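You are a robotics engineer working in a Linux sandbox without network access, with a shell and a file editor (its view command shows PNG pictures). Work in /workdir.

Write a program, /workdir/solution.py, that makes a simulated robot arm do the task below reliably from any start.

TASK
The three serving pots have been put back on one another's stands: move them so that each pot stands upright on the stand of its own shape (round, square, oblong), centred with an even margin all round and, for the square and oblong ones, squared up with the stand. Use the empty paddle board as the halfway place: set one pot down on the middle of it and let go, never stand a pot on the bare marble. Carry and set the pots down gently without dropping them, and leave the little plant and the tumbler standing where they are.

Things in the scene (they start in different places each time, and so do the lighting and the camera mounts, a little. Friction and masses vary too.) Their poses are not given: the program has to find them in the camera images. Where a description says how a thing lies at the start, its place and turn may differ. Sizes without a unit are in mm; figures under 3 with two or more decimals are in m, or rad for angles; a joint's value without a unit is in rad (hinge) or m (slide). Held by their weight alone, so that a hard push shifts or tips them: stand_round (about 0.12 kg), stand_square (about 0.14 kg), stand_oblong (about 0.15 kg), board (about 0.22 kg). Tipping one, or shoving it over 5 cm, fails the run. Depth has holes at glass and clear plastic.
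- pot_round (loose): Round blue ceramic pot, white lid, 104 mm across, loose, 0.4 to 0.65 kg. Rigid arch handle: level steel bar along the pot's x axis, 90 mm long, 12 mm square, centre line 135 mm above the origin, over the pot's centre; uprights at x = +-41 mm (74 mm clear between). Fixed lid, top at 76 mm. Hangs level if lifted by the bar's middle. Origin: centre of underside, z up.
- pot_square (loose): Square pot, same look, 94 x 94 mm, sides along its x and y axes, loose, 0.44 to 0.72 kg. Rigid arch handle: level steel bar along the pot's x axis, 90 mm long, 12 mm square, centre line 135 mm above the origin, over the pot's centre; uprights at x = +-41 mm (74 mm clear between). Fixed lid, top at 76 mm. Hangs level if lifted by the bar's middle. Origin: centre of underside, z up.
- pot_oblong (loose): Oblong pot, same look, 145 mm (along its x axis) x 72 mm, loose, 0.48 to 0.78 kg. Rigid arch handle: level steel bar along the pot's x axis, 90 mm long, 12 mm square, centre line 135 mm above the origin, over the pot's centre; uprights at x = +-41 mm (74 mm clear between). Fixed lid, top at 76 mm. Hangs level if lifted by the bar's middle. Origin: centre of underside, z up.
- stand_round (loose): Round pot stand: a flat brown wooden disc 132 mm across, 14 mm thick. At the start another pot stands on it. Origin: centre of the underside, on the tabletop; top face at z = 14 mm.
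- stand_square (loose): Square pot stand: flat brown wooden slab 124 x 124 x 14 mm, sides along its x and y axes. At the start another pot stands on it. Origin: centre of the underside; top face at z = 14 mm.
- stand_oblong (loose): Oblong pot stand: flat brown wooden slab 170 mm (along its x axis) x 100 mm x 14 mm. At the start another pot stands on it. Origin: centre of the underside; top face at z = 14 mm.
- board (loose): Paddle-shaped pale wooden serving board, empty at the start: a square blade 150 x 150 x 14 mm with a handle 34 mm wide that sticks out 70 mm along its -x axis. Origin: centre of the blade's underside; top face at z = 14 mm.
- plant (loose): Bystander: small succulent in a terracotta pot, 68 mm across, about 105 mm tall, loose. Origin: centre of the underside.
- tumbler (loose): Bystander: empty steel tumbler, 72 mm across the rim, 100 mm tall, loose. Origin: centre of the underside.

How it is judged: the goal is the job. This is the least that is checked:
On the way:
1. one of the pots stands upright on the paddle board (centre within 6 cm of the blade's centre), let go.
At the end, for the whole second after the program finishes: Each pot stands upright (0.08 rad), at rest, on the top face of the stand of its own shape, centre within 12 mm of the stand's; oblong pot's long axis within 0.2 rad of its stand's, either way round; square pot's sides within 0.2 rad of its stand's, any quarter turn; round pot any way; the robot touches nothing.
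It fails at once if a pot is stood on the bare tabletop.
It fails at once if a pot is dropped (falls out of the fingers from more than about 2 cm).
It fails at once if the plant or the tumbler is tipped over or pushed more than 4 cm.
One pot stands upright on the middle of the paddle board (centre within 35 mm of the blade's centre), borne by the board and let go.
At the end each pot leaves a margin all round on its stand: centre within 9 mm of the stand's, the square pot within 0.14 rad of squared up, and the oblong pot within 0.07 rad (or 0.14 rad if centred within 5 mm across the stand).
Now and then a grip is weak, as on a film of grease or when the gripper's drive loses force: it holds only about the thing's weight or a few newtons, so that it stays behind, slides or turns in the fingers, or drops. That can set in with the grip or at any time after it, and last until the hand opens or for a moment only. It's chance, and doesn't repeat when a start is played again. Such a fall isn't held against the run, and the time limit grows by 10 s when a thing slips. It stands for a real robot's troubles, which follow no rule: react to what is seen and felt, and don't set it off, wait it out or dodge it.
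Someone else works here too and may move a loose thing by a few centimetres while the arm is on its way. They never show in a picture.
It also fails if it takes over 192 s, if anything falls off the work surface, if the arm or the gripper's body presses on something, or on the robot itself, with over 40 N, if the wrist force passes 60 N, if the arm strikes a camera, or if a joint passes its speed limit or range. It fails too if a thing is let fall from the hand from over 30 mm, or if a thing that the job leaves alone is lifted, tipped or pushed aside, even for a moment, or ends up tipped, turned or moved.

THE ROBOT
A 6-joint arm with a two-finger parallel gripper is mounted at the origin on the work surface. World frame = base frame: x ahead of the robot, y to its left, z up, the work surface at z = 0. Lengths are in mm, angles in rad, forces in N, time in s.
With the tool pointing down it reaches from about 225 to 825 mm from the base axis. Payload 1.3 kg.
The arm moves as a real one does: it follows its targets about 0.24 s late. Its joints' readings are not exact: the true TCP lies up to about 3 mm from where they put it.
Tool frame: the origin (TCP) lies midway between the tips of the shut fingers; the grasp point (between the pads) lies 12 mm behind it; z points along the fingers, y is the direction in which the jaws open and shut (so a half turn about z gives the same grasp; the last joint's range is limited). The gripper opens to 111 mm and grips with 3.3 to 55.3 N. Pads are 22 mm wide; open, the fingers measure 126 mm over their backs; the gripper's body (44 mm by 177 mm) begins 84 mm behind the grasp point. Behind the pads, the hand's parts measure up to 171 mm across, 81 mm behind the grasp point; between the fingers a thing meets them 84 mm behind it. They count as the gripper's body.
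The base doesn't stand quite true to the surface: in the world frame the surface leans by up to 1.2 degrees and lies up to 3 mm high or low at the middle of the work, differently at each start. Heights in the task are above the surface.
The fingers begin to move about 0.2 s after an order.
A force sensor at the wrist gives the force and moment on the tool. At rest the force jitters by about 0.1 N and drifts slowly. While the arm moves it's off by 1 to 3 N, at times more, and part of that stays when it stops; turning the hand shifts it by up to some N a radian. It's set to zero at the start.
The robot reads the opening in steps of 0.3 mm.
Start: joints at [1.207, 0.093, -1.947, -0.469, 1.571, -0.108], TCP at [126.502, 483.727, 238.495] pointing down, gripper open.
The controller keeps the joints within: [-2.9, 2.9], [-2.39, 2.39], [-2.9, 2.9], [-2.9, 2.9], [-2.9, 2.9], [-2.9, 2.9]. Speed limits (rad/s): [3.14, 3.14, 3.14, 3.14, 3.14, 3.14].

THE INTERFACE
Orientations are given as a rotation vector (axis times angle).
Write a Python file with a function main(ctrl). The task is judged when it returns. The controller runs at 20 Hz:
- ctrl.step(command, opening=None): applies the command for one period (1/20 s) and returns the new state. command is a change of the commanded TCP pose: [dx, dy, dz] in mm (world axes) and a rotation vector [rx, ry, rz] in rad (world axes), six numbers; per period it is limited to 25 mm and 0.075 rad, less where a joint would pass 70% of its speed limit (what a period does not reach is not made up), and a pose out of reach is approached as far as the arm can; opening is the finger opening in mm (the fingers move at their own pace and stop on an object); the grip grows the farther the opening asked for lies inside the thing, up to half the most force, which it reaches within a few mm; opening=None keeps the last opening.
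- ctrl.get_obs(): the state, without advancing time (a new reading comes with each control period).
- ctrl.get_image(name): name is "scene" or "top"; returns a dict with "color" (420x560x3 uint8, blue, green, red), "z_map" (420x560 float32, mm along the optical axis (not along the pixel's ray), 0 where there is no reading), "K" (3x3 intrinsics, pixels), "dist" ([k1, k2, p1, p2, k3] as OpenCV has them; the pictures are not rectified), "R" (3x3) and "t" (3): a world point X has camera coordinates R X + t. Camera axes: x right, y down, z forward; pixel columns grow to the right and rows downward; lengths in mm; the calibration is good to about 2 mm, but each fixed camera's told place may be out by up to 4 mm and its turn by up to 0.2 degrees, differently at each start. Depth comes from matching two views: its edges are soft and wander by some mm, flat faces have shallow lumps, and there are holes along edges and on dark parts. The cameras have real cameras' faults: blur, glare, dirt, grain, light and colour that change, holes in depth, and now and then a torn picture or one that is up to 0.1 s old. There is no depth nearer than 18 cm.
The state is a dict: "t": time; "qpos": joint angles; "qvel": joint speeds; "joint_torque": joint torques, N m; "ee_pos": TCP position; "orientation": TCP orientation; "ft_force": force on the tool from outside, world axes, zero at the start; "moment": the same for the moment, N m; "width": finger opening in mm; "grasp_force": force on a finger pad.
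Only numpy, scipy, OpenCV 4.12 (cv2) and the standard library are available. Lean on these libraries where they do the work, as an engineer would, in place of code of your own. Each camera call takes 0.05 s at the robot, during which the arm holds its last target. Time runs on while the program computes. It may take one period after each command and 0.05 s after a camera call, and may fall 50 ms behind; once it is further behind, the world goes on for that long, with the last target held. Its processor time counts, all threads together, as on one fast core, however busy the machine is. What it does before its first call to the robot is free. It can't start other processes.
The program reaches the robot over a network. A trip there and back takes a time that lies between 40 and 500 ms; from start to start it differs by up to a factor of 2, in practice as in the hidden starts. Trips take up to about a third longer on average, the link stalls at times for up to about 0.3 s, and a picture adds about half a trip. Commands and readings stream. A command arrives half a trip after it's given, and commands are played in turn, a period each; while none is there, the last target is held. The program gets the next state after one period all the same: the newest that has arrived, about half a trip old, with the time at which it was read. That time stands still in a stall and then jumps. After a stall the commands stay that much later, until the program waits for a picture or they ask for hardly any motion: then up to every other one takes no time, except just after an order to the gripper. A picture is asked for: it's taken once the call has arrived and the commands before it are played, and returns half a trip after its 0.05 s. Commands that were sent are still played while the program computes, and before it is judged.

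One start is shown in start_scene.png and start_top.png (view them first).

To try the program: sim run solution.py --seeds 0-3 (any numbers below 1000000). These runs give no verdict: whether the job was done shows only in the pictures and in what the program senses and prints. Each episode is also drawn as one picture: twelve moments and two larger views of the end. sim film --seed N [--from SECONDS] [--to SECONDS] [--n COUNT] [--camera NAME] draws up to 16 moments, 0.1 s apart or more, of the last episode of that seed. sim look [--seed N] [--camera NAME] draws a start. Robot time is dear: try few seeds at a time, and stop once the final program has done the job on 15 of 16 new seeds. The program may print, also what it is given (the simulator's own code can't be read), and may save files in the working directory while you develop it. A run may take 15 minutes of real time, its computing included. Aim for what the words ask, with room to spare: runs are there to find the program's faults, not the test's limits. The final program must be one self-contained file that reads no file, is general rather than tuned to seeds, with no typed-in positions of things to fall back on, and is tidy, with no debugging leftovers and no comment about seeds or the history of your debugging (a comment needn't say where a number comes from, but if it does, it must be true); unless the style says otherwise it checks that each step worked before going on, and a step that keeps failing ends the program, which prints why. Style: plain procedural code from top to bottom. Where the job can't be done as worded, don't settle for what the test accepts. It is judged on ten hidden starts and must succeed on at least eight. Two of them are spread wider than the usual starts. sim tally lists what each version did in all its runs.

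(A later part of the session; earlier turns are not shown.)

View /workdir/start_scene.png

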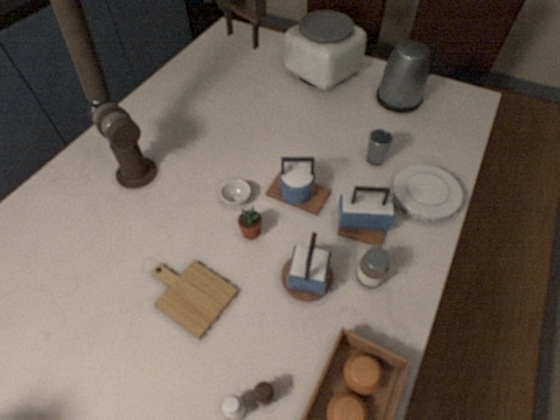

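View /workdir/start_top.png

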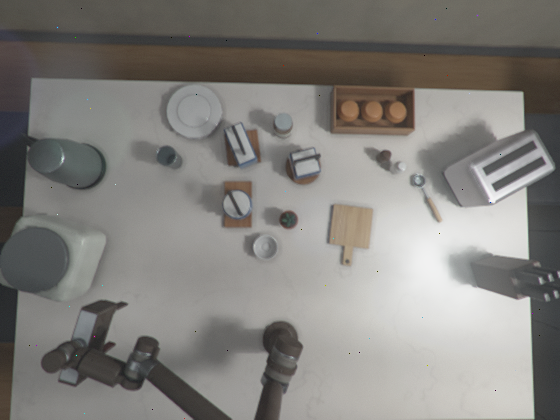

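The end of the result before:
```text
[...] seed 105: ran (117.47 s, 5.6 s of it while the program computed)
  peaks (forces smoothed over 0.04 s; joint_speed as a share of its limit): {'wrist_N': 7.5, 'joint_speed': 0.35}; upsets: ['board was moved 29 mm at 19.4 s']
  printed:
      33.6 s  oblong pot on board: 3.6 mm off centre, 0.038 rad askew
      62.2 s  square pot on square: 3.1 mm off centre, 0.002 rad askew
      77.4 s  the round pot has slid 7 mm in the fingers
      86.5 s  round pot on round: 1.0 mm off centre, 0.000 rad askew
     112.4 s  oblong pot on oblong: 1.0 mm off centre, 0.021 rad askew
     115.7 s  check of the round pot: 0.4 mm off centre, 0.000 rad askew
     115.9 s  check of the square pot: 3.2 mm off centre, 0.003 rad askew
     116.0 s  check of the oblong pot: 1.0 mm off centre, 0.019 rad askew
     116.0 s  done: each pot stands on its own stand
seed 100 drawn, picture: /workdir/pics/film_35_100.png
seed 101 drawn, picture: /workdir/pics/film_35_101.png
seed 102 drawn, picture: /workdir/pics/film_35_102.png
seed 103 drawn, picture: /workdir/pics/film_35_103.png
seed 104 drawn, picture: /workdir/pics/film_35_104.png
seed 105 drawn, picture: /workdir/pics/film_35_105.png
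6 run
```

```bash
cd /workdir; sed -n '1,45p;400,900p' solution.py
```

View /workdir/pics/film_35_105.png

```text
"""Put three serving pots on the stands of their own shape, by way of the paddle board.

Things are found roughly by template matching on depth and colour, then exactly by fitting a
drawing of them to the colour pictures. Each pot is lined up with its stand while both are in
the same picture, so that camera and arm calibration errors cancel, and is set down by feel.

Units are mm, rad, N and s. Everything is in the table frame, in which the marble is z = 0.
A thing's pose is (x, y, yaw); the tool's is (x, y, z, yaw), pointing down, x along the bar.
"""
import cv2
import numpy as np
from scipy import ndimage, sparse
from scipy.optimize import least_squares, linear_sum_assignment
from scipy.sparse.csgraph import dijkstra
from scipy.spatial.transform import Rotation

# The things
POTS = {"round": (104, 104), "square": (94, 94), "oblong": (145, 72)}
SLABS = {"round": (132, 132), "square": (124, 124), "oblong": (170, 100), "board": (150, 150)}
SYMMETRY = {"round": np.pi / 36, "square": np.pi / 2, "oblong": np.pi, "board": np.pi / 2}
SLAB_TOP = 14.0
LID_TOP = 76.0
BAR = (90, 12)
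BAR_MIDDLE = 135.0
PLANT_TOP = 105.0

# Seeing
CAMERAS = ("top", "scene")
MIDDLE = np.array([480.0, 0.0, 0.0])  # of the region that is searched
EXTENT = (320, 540)                   # half its length and width
CELL = 3.0                            # mm per cell of the templates
STAMP = 45                            # half a template's size, in cells
NUDGE = 60                            # how far someone may have moved a thing
MIN_FIT = 0.35                        # share of the edges that a fit must explain

# Moving
PERIOD = 0.05
TIME_LIMIT = 192.0
OPEN = 90.0
GRIP_HEIGHT = BAR_MIDDLE - 18         # fingertips above the pot's underside, when gripping
LOOK_HEIGHT = BAR_MIDDLE + 35         # the same, when looking at the pot
TRAVEL_HEIGHT = 215.0                 # of the empty hand
HOVER = 35.0                          # gap under a pot while it is weighed or lined up
FIRM = 15.0                           # least pad force of a sound grip
MAP_CELL = 10.0

def find_pots(views):
    """Poses of the three pots by shape, or None."""
    grid = search_grid(MIDDLE[:2], EXTENT)
    layers = pot_evidence(views, grid, SLAB_TOP)
    fits = []
    for _ in POTS:
        score, site = match_pot(layers, grid, box(94, 72), np.arange(0, np.pi, np.pi / 18))
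        if score < 0.3:
            return None
        blank(layers, grid, [site], 80)
        near = search_grid(site[:2], 15)
        evidence = pot_evidence(views, near, SLAB_TOP)
        yaws = site[2] + np.linspace(-0.3, 0.3, 13)
        starts = [match_pot(evidence, near, outline(kind, POTS[kind]), yaws)[1] for kind in POTS]
        fits.append([fit(views[:1], [pot_model(kind, SLAB_TOP)], [start])
                     for kind, start in zip(POTS, starts)])
    sites, shapes = linear_sum_assignment([[f[0] for f in row] for row in fits], maximize=True)
    return {list(POTS)[shape]: fits[site][shape][1][0] for site, shape in zip(sites, shapes)}


def find_slabs(views, pots):
    """Which stand is under which pot, and the poses of the stands and the board."""
    matches = {}
    for kind, pose in pots.items():
        grid = search_grid(pose[:2], 20)
        layers = wood_evidence(views, grid)
        for stand in POTS:
            matches[kind, stand] = match_slab(layers, grid, stand)
    kinds = list(POTS)
    cycles = [dict(zip(kinds, kinds[shift:] + kinds[:shift])) for shift in (1, 2)]
    under = max(cycles, key=lambda cycle: sum(matches[pair][0] for pair in cycle.items()))
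    slabs = {stand: matches[kind, stand][1] for kind, stand in under.items()}
    grid = search_grid(MIDDLE[:2], EXTENT)
    layers = blank(wood_evidence(views, grid), grid, slabs.values(), 70)
    slabs["board"] = match_slab(layers, grid, "board")[1]
    return under, slabs


def map_clutter(views, pots):
    """A grid of places, and the height of what stands at each apart from the pots."""
    axes = [np.arange(c - e, c + e + 1, MAP_CELL) for c, e in zip(MIDDLE, np.add(EXTENT, 100))]
    places = np.dstack(np.meshgrid(*axes, indexing="ij"))
    heights = np.zeros(places.shape[:2])
    for view, other in zip(views, views[::-1]):
        smooth = cv2.medianBlur(np.nan_to_num(view["height"]), 3)
        points = view["points"][(smooth > 9) & (smooth < 170) & (abs(view["height"] - smooth) < 10)]
        # Soft depth edges leave points in mid-air, which the other camera sees through.
        pixels = project(other["camera"], points)[:, ::-1].T
        thickened = cv2.dilate(np.nan_to_num(other["height"], nan=999), np.ones((3, 3), np.uint8))
        behind = ndimage.map_coordinates(thickened, pixels, order=0, cval=999)
        points = points[behind > points[:, 2] - 20]
        for kind, pose in pots.items():
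            points = points[gap_to(kind, POTS[kind], pose, points[:, :2]) > 25]
        cells = np.round((points[:, :2] - places[0, 0]) / MAP_CELL).astype(int)
        inside = ((cells >= 0) & (cells < heights.shape)).all(1)
        np.maximum.at(heights, tuple(cells[inside].T), points[inside, 2])
    # Depth rounds off leaves and rims, so whatever stands tall is taken to be at least plant high.
    heights += 10 * (heights > 25)
    return places, np.where(heights > 65, np.maximum(heights, PLANT_TOP), heights)


def sight_all(world, views):
    """Locate the pots and the board; returns their places, nan for any that was not seen."""
    seen = [locate(world, views, kind, world["under"][kind], SLAB_TOP) for kind in POTS]
    seen.append(locate_bare(world, views, "board"))
    poses = np.array([world["pots"][kind] for kind in POTS] + [world["slabs"]["board"]])
    return np.where(np.c_[seen], poses[:, :2], np.nan)


def survey(ctrl):
    """Find everything and bring the two cameras into one frame. None if something is not seen."""
    images = [ctrl.get_image(name) for name in CAMERAS]
    cameras = [make_camera(image) for image in images]
    views = [make_view(camera, image) for camera, image in zip(cameras, images)]
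    pots = find_pots(views)
    if pots is None:
        return None
    under, slabs = find_slabs(views, pots)
    world = {"cameras": cameras, "pots": pots, "slabs": slabs, "under": under,
             "bases": dict.fromkeys(POTS, SLAB_TOP)}
    sightings = np.array([sight_all(world, [view]) for view in views])
    shared = np.linalg.norm(sightings[0] - sightings[1], axis=1) < 25
    if not shared.any() or np.isnan(sightings).all(0).any():
        return None
    for camera, seen in zip(cameras, sightings):
        register(camera, seen[shared], sightings[:, shared].mean(0))
    views = [make_view(camera, image) for camera, image in zip(cameras, images)]
    world["places"], world["clutter"] = map_clutter(views, pots)
    return world


# ---------------------------------------------------------------- route

def within(heights, radius):
    """The greatest height within radius of each cell."""
    size = 2 * int(np.ceil(radius / MAP_CELL)) + 1
    return cv2.dilate(heights, cv2.getStructuringElement(cv2.MORPH_ELLIPSE, (size, size)))


def plan_route(world, kind, start, goal):
    """Waypoints (x, y, z) for a pot's underside: low, and over as few things as can be."""
    places, heights = world["places"], world["clutter"].copy()
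    for other, pose in world["pots"].items():
        if other != kind:
            for shape, size, top in ((other, POTS[other], LID_TOP), ("bar", BAR, BAR_MIDDLE + 6)):
                inside = gap_to(shape, size, pose, places) <= MAP_CELL / 2
                heights[inside] = np.maximum(heights[inside], world["bases"][other] + top)
    radius = np.linalg.norm(outline(kind, POTS[kind]), axis=1).max()
    needed = within(heights, radius + 40)
    reach = np.linalg.norm(places, axis=2)
    beneath = within(np.minimum(heights, 50), radius) + within(heights, radius / 2)
    cost = 1 + ndimage.gaussian_filter(beneath / 6 + needed / 60, 1.5)
    cost += 100 * ((reach < 290) | (reach > 770))

    index = np.arange(cost.size).reshape(cost.shape)
    pairs = [(index[:-1], index[1:]), (index[:, :-1], index[:, 1:]),
             (index[:-1, :-1], index[1:, 1:]), (index[:-1, 1:], index[1:, :-1])]
    a, b = [np.concatenate([pair[end].ravel() for pair in pairs]) for end in (0, 1)]
    flat, cost = places.reshape(-1, 2), cost.ravel()
    weights = np.linalg.norm(flat[a] - flat[b], axis=1) * (cost[a] + cost[b])
    graph = sparse.csr_matrix((weights, (a, b)), shape=(cost.size, cost.size))
    first, last = [np.linalg.norm(flat - end[:2], axis=1).argmin() for end in (start, goal)]
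    onward = dijkstra(graph, directed=False, indices=last, return_predecessors=True)[1]
    cells = [first, first]
    while cells[-1] != last:
        cells.append(onward[cells[-1]])
    route = ndimage.gaussian_filter1d(flat[cells], 2, axis=0, mode="nearest")
    route = np.vstack([start[:2], route[1:-1], goal[:2]])
    ramp = -15.0 * np.maximum(abs(np.arange(-12, 13)) - 1, 0)
    z = ndimage.grey_dilation(needed.ravel()[cells] + 28, structure=ramp, mode="nearest")
    z = ndimage.grey_closing(z, size=9, mode="nearest")
    return np.c_[route, np.maximum(z, SLAB_TOP + HOVER)]


# ---------------------------------------------------------------- arm

def tool_pose(arm, state):
    """The tool's pose as the joints report it."""
    position = arm["lean"].inv().apply(state["ee_pos"] - arm["origin"]) + MIDDLE
    along = (arm["lean"].inv() * Rotation.from_rotvec(state["orientation"])).apply([1, 0, 0])
    yaw = arm["pose"][3] + wrap(np.arctan2(along[1], along[0]) - arm["pose"][3], 2 * np.pi)
    return np.r_[position, yaw]


def step(arm, pose, opening=None):
    change = pose - arm["pose"]
    arm["pose"] = np.array(pose)
    command = np.r_[arm["lean"].apply(change[:3]), arm["lean"].apply([0, 0, change[3]])]
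    return arm["ctrl"].step(command, opening)


def hold(arm, seconds, until=None, opening=None):
    """Stay put for a time, or until a condition on the state is met. True if it was."""
    for _ in range(round(seconds / PERIOD)):
        state = step(arm, arm["pose"], opening)
        if until and until(state):
            return True
    return False


def follow(arm, waypoints, speed, stop=None, opening=None):
    """Move smoothly through tool poses. False if the stop condition cut the move short."""
    path = np.vstack([arm["pose"], waypoints])
    legs = np.diff(path, axis=0)
    swing = np.diff(np.arctan2(path[:, 1], path[:, 0]))
    durations = np.max([np.linalg.norm(legs[:, :3], axis=1) / speed, abs(legs[:, 3]) / 1.1,
                        abs(legs[:, 3] - swing) / 1.4, abs(swing) / 0.9], axis=0)
    times = np.r_[0, np.cumsum(durations + 1e-6)]
    window = np.hanning(13)[1:-1]
    clock = PERIOD * np.arange(1 - len(window), times[-1] / PERIOD + len(window))
    poses = [np.convolve(np.interp(clock, times, axis), window / window.sum(), "valid")
             for axis in path.T]
    for pose in np.transpose(poses):
        state = step(arm, pose, opening)
        if stop and stop(state):
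            return False
    return True


def at_height(pose, z):
    return np.array([pose[0], pose[1], z, pose[3]])


def mean_lift(arm):
    """The upward force on the tool, averaged over a few readings."""
    return np.mean([step(arm, arm["pose"])["ft_force"][2] for _ in range(4)])


def pick_yaw(arm, place, yaw, period):
    """Of the equivalent yaws at a place, the one in the last joint's range that turns least."""
    bearing = np.arctan2(place[1], place[0])
    swing = bearing - np.arctan2(arm["pose"][1], arm["pose"][0])
    options = bearing + wrap(yaw - bearing, period) + period * np.arange(-36, 37)
    options = options[abs(options - bearing) < 2.2]
    return options[np.argmin(abs(options - arm["pose"][3] - swing / 2))]


def travel(arm, goal):
    """Take the open hand to a tool pose, in an arc above everything unless it is close by."""
    start, waypoints = arm["pose"], [goal]
    if distance(start, goal) > 70 or abs(goal[3] - start[3]) > 0.5:
        ends = [[np.hypot(p[0], p[1]), np.arctan2(p[1], p[0]), p[3]] for p in (start, goal)]
        reach, bearing, yaw = np.linspace(*ends, 20).T
        z = np.full(20, max(TRAVEL_HEIGHT, goal[2]))
        waypoints = [*np.c_[reach * np.cos(bearing), reach * np.sin(bearing), z, yaw], goal]
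    follow(arm, waypoints, 330, opening=OPEN)


def stand_back(arm):
    """Draw the hand in towards the base, out of the cameras' way."""
    x, y, _, yaw = arm["pose"]
    travel(arm, np.r_[np.array([x, y]) * 300 / np.hypot(x, y), TRAVEL_HEIGHT + 30, yaw])


def start_arm(ctrl, cameras):
    """Set up the table frame, and square the tool with the table."""
    plane = np.mean([camera["plane"] for camera in cameras], axis=0)
    arm = {"ctrl": ctrl, "lean": lean_of(plane), "pose": np.zeros(4),
           "origin": MIDDLE + [0, 0, np.clip(plane[2] / 2, -3, 3)]}
    arm["pose"] = tool_pose(arm, ctrl.get_obs())
    follow(arm, [arm["pose"] * [0.8, 0.8, 1, 1]], 250, opening=OPEN)
    # The controller's target is not reported; once the arm has moved, it comes to rest on it.
    hold(arm, 1.2)
    state = ctrl.get_obs()
    arm["pose"] = tool_pose(arm, state)
    down = arm["lean"] * Rotation.from_euler("xz", [np.pi, arm["pose"][3]])
    tilt = (down * Rotation.from_rotvec(state["orientation"]).inv()).as_rotvec()
    for _ in range(3):
        ctrl.step(np.r_[0, 0, 0, tilt / 3])
    return arm


def look(arm, world):
    """Let the arm come to rest and take a view with each camera."""
    hold(arm, 0.5)
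    images = [arm["ctrl"].get_image(name) for name in CAMERAS]
    return [make_view(camera, image) for camera, image in zip(world["cameras"], images)]


# ---------------------------------------------------------------- handling a pot

def report(arm, message):
    print(f"{arm['ctrl'].get_obs()['t']:6.1f} s  {message}")


def bar_lost(state):
    return state["width"] < 7


def offsets(world, kind, slab):
    """How far a pot is off the middle of a slab, and how far out of square with it."""
    pot, under = world["pots"][kind], world["slabs"][slab]
    skew = 0.0 if kind == "round" else abs(wrap(pot[2] - under[2], SYMMETRY[slab]))
    return distance(pot, under), skew


def well_placed(world, kind, slab, slack):
    """Whether a pot is on a slab and, at slack 1, within about half the error that is allowed."""
    if world["under"][kind] != slab:
        return False
    miss, skew = offsets(world, kind, slab)
    if slab == "board":
        return miss < 15 * slack
    return miss < 4.5 * slack and skew < (0.04 if kind == "oblong" else 0.07) * slack


def find_fallen(arm, world, kind):
    """Look for a pot that has left the fingers, and note what it has landed on."""
    stand_back(arm)
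    for _ in range(3):
        views = look(arm, world)
        pose = search_pot(world, views, kind, SLAB_TOP / 2, 220)
        base = measure_base(views, pose, SLAB_TOP / 2)
        if np.isnan(base) or not bar_is_up(views, pose, base):
            continue
        slab = min(SLABS, key=lambda name: distance(pose, world["slabs"][name]))
        gap = distance(pose, world["slabs"][slab])
        world["pots"][kind] = pose
        world["under"][kind] = slab if gap < 50 else None
        world["bases"][kind] = SLAB_TOP if gap < 50 else max(base, 0.0)
        if locate(world, views, kind, world["under"][kind], world["bases"][kind]):
            return
    raise RuntimeError(f"the {kind} pot has fallen and is not to be seen standing upright")


def hover_over(arm, world, kind):
    """Bring the open hand above a pot's bar, looking again until the pot is seen to be there."""
    for _ in range(4):
        pose = world["pots"][kind]
        goal = np.r_[pose[:2], world["bases"][kind] + LOOK_HEIGHT,
                     pick_yaw(arm, pose, pose[2], np.pi)]
        travel(arm, goal)
        views = look(arm, world)
        seen = locate(world, views, kind, world["under"][kind], world["bases"][kind])
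        if seen and distance(world["pots"][kind], goal) < 15:
            return views
        if not seen:
            report(arm, f"the {kind} pot does not show under the hand")
            find_fallen(arm, world, kind)
    raise RuntimeError(f"the {kind} pot is not where it was seen, time after time")


def let_go(arm):
    """Open the hand and raise it clear of the bar."""
    if not hold(arm, 3, lambda state: state["width"] > 35, OPEN):
        raise RuntimeError("the hand does not open")
    follow(arm, [arm["pose"] + [0, 0, LOOK_HEIGHT - GRIP_HEIGHT, 0]], 150)


def set_down(arm, goal, weight):
    """Lower the held pot until it is felt to be borne, and let go. False if it fell first."""
    hanging = mean_lift(arm)

    def unloaded(state):
        return bar_lost(state) or state["ft_force"][2] > hanging + max(2.5, 0.7 * weight)

    # Slowly, for the feel of contact comes back late.
    felt = not follow(arm, [at_height(goal, arm["pose"][2]), goal + [0, 0, 5, 0]], 15, unloaded)
    while not felt and arm["pose"][2] > goal[2] - 20:
        felt = unloaded(step(arm, arm["pose"] - [0, 0, 4 * PERIOD, 0]))
    if not felt and not hold(arm, 1, unloaded):
        raise RuntimeError("nothing is felt under the pot where its slab should be")
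    # The target has run on past the contact: bring it back so as not to press.
    step(arm, at_height(arm["pose"], tool_pose(arm, arm["ctrl"].get_obs())[2]))
    fell = hold(arm, 0.25, bar_lost)
    let_go(arm)
    return not fell


def sag_in_fingers(arm, views):
    """How far the held pot is seen to have slid down; 0 if that is within the depth's error."""
    tool = tool_pose(arm, arm["ctrl"].get_obs())
    base = tool[2] - GRIP_HEIGHT
    sag = base - measure_base(views, tool[[0, 1, 3]], base)
    return sag if sag > 5 else 0.0


def grip_and_lift(arm, world, kind):
    """Grip a pot by its bar and lift it a little. Returns its weight, or None if that failed."""
    pose = world["pots"][kind]
    above = np.r_[pose[:2], arm["pose"][2], pick_yaw(arm, pose, pose[2], np.pi)]
    grip = at_height(above, world["bases"][kind] + GRIP_HEIGHT)
    empty = mean_lift(arm)
    if not follow(arm, [above, grip], 50, lambda state: state["ft_force"][2] > empty + 8):
        follow(arm, [above], 100)
        report(arm, "the fingers met something on the way down")
        return None
    # Closing slowly keeps the fingers from jolting the wrist as they square up on the bar.
    for opening in np.r_[np.linspace(OPEN, 44, 8), np.arange(42, 3, -1.5)]:
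        step(arm, arm["pose"], opening)
    hold(arm, 2, lambda state: state["width"] < 13, 0.0)
    hold(arm, 0.35)
    state = arm["ctrl"].get_obs()
    if not 9 < state["width"] < 16 or state["grasp_force"] < FIRM:
        report(arm, f"poor grip: {state['width']:.1f} mm, {state['grasp_force']:.1f} N")
        let_go(arm)
        return None

    follow(arm, [grip + [0, 0, HOVER, 0]], 50)
    sag = sag_in_fingers(arm, look(arm, world))
    weight = empty - mean_lift(arm)
    state = arm["ctrl"].get_obs()
    if bar_lost(state) or weight < 2:
        report(arm, f"the {kind} pot did not come up with the hand")
        let_go(arm)
        return None
    # A pot that has fallen on the marble is never put back there.
    if world["under"][kind] and (sag > 7 or state["grasp_force"] < FIRM):
        report(arm, f"weak grip on the {kind} pot ({state['grasp_force']:.1f} N, "
                    f"slid {sag:.0f} mm): putting it back")
        set_down(arm, grip + [0, 0, sag, 0], weight)
        return None
    return weight


def carry(arm, world, kind, slab):
    """Take the held pot to just above a slab. False if it fell on the way."""
    start, target = arm["pose"], world["slabs"][slab]
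    period = SYMMETRY["round" if kind == "round" else slab]
    goal = np.r_[target[:2], SLAB_TOP + HOVER + GRIP_HEIGHT, pick_yaw(arm, target, target[2], period)]
    waypoints = [goal]
    if distance(start, goal) > 30 or abs(goal[3] - start[3]) > 0.3:
        route = plan_route(world, kind, start, goal) + [0, 0, GRIP_HEIGHT]
        waypoints = [*np.c_[route, np.linspace(start[3], goal[3], len(route))], goal]
    return follow(arm, waypoints, 180, bar_lost)


def line_up(arm, world, kind, slab):
    """Centre the held pot over a slab by sight.

    Returns the tool pose at which the pot should touch down, or None if the pot has fallen.
    """
    for _ in range(5):
        views = look(arm, world)
        state = arm["ctrl"].get_obs()
        if bar_lost(state):
            return None
        tool = tool_pose(arm, state)
        sag = sag_in_fingers(arm, views)
        if sag:
            report(arm, f"the {kind} pot has slid {sag:.0f} mm in the fingers")
        base = tool[2] - GRIP_HEIGHT - sag
        world["pots"][kind] = tool[[0, 1, 3]]
        if not locate(world, views, kind, slab, base):
            follow(arm, [arm["pose"] + [0, 0, 15, 0]], 60)
            continue
        pot, target = world["pots"][kind], world["slabs"][slab]
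        twist = 0.0 if kind == "round" else wrap(target[2] - tool[3], SYMMETRY[slab])
        place = target[:2] + turn(twist) @ (tool[:2] - pot[:2])
        goal = np.r_[place, tool[2] - base + SLAB_TOP, tool[3] + twist]
        if distance(pot, target) < 14 and abs(twist) < 0.1:
            return goal
        follow(arm, [goal + [0, 0, HOVER, 0]], 100)
    raise RuntimeError(f"the held {kind} pot cannot be seen to line up with the {slab} slab")


def move_pot(arm, world, kind, slab):
    """Stand a pot on the middle of a slab, and try again until it is seen to be there."""
    for attempt in range(TRIES + 1):
        views = hover_over(arm, world, kind)
        late = arm["ctrl"].get_obs()["t"] > LAST_START
        if world["under"][kind] == slab:
            miss, skew = offsets(world, kind, slab)
            report(arm, f"{kind} pot on {slab}: {miss:.1f} mm off centre, {skew:.3f} rad askew")
            if well_placed(world, kind, slab, SLACK if late or attempt > 2 else 1.0):
                return
        else:
            locate_bare(world, views, slab)
        if attempt == TRIES:
            break
        weight = grip_and_lift(arm, world, kind)
        if weight is None:
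            continue
        goal = line_up(arm, world, kind, slab) if carry(arm, world, kind, slab) else None
        if goal is None or not set_down(arm, goal, weight):
            report(arm, f"the {kind} pot has slipped out of the fingers")
            world["pots"][kind] = tool_pose(arm, arm["ctrl"].get_obs())[[0, 1, 3]]
            find_fallen(arm, world, kind)
            continue
        world["pots"][kind] = np.r_[world["slabs"][slab][:2], goal[3]]
        world["under"][kind], world["bases"][kind] = slab, SLAB_TOP
    raise RuntimeError(f"the {kind} pot is not in place on the {slab} slab after {TRIES} tries")


# ---------------------------------------------------------------- the job

def plan_moves(world):
    """The four (pot, slab) moves, in the order that needs the least and lowest carrying."""
    under = world["under"]

    def exposure(moves):
        trial, total = dict(world, pots=dict(world["pots"])), 0.0
        for kind, slab in moves:
            total += plan_route(trial, kind, trial["pots"][kind], world["slabs"][slab])[:, 2].sum()
            trial["pots"][kind] = world["slabs"][slab]
        return total

    orders = [(first, under[first], under[under[first]], first) for first in POTS]
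    return min(([(order[0], "board")] + [(kind, kind) for kind in order[1:]] for order in orders),
               key=exposure)


def misplaced_pots(arm, world):
    """Stand back and list the pots that are not seen to be well placed on their own stands."""
    stand_back(arm)
    views = look(arm, world)
    misplaced = []
    for kind in POTS:
        seen = locate(world, views, kind, kind, SLAB_TOP)
        miss, skew = offsets(world, kind, kind)
        report(arm, f"check of the {kind} pot: "
               + (f"{miss:.1f} mm off centre, {skew:.3f} rad askew" if seen else "not seen"))
        if not seen or not well_placed(world, kind, kind, SLACK):
            misplaced.append(kind)
    return misplaced


def do_job(ctrl):
    for _ in range(4):
        world = survey(ctrl)
        if world:
            break
    else:
        raise RuntimeError("the three pots and the board are not all to be seen")
    arm = start_arm(ctrl, world["cameras"])
    for kind, slab in plan_moves(world):
        move_pot(arm, world, kind, slab)
    for _ in range(3):
        misplaced = misplaced_pots(arm, world)
        if not misplaced:
            report(arm, "done: each pot stands on its own stand")
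            return
        if ctrl.get_obs()["t"] > LAST_START:
            break
        move_pot(arm, world, misplaced[0], misplaced[0])
    raise RuntimeError("the last check does not show every pot well centred on its stand")


def main(ctrl):
    try:
```

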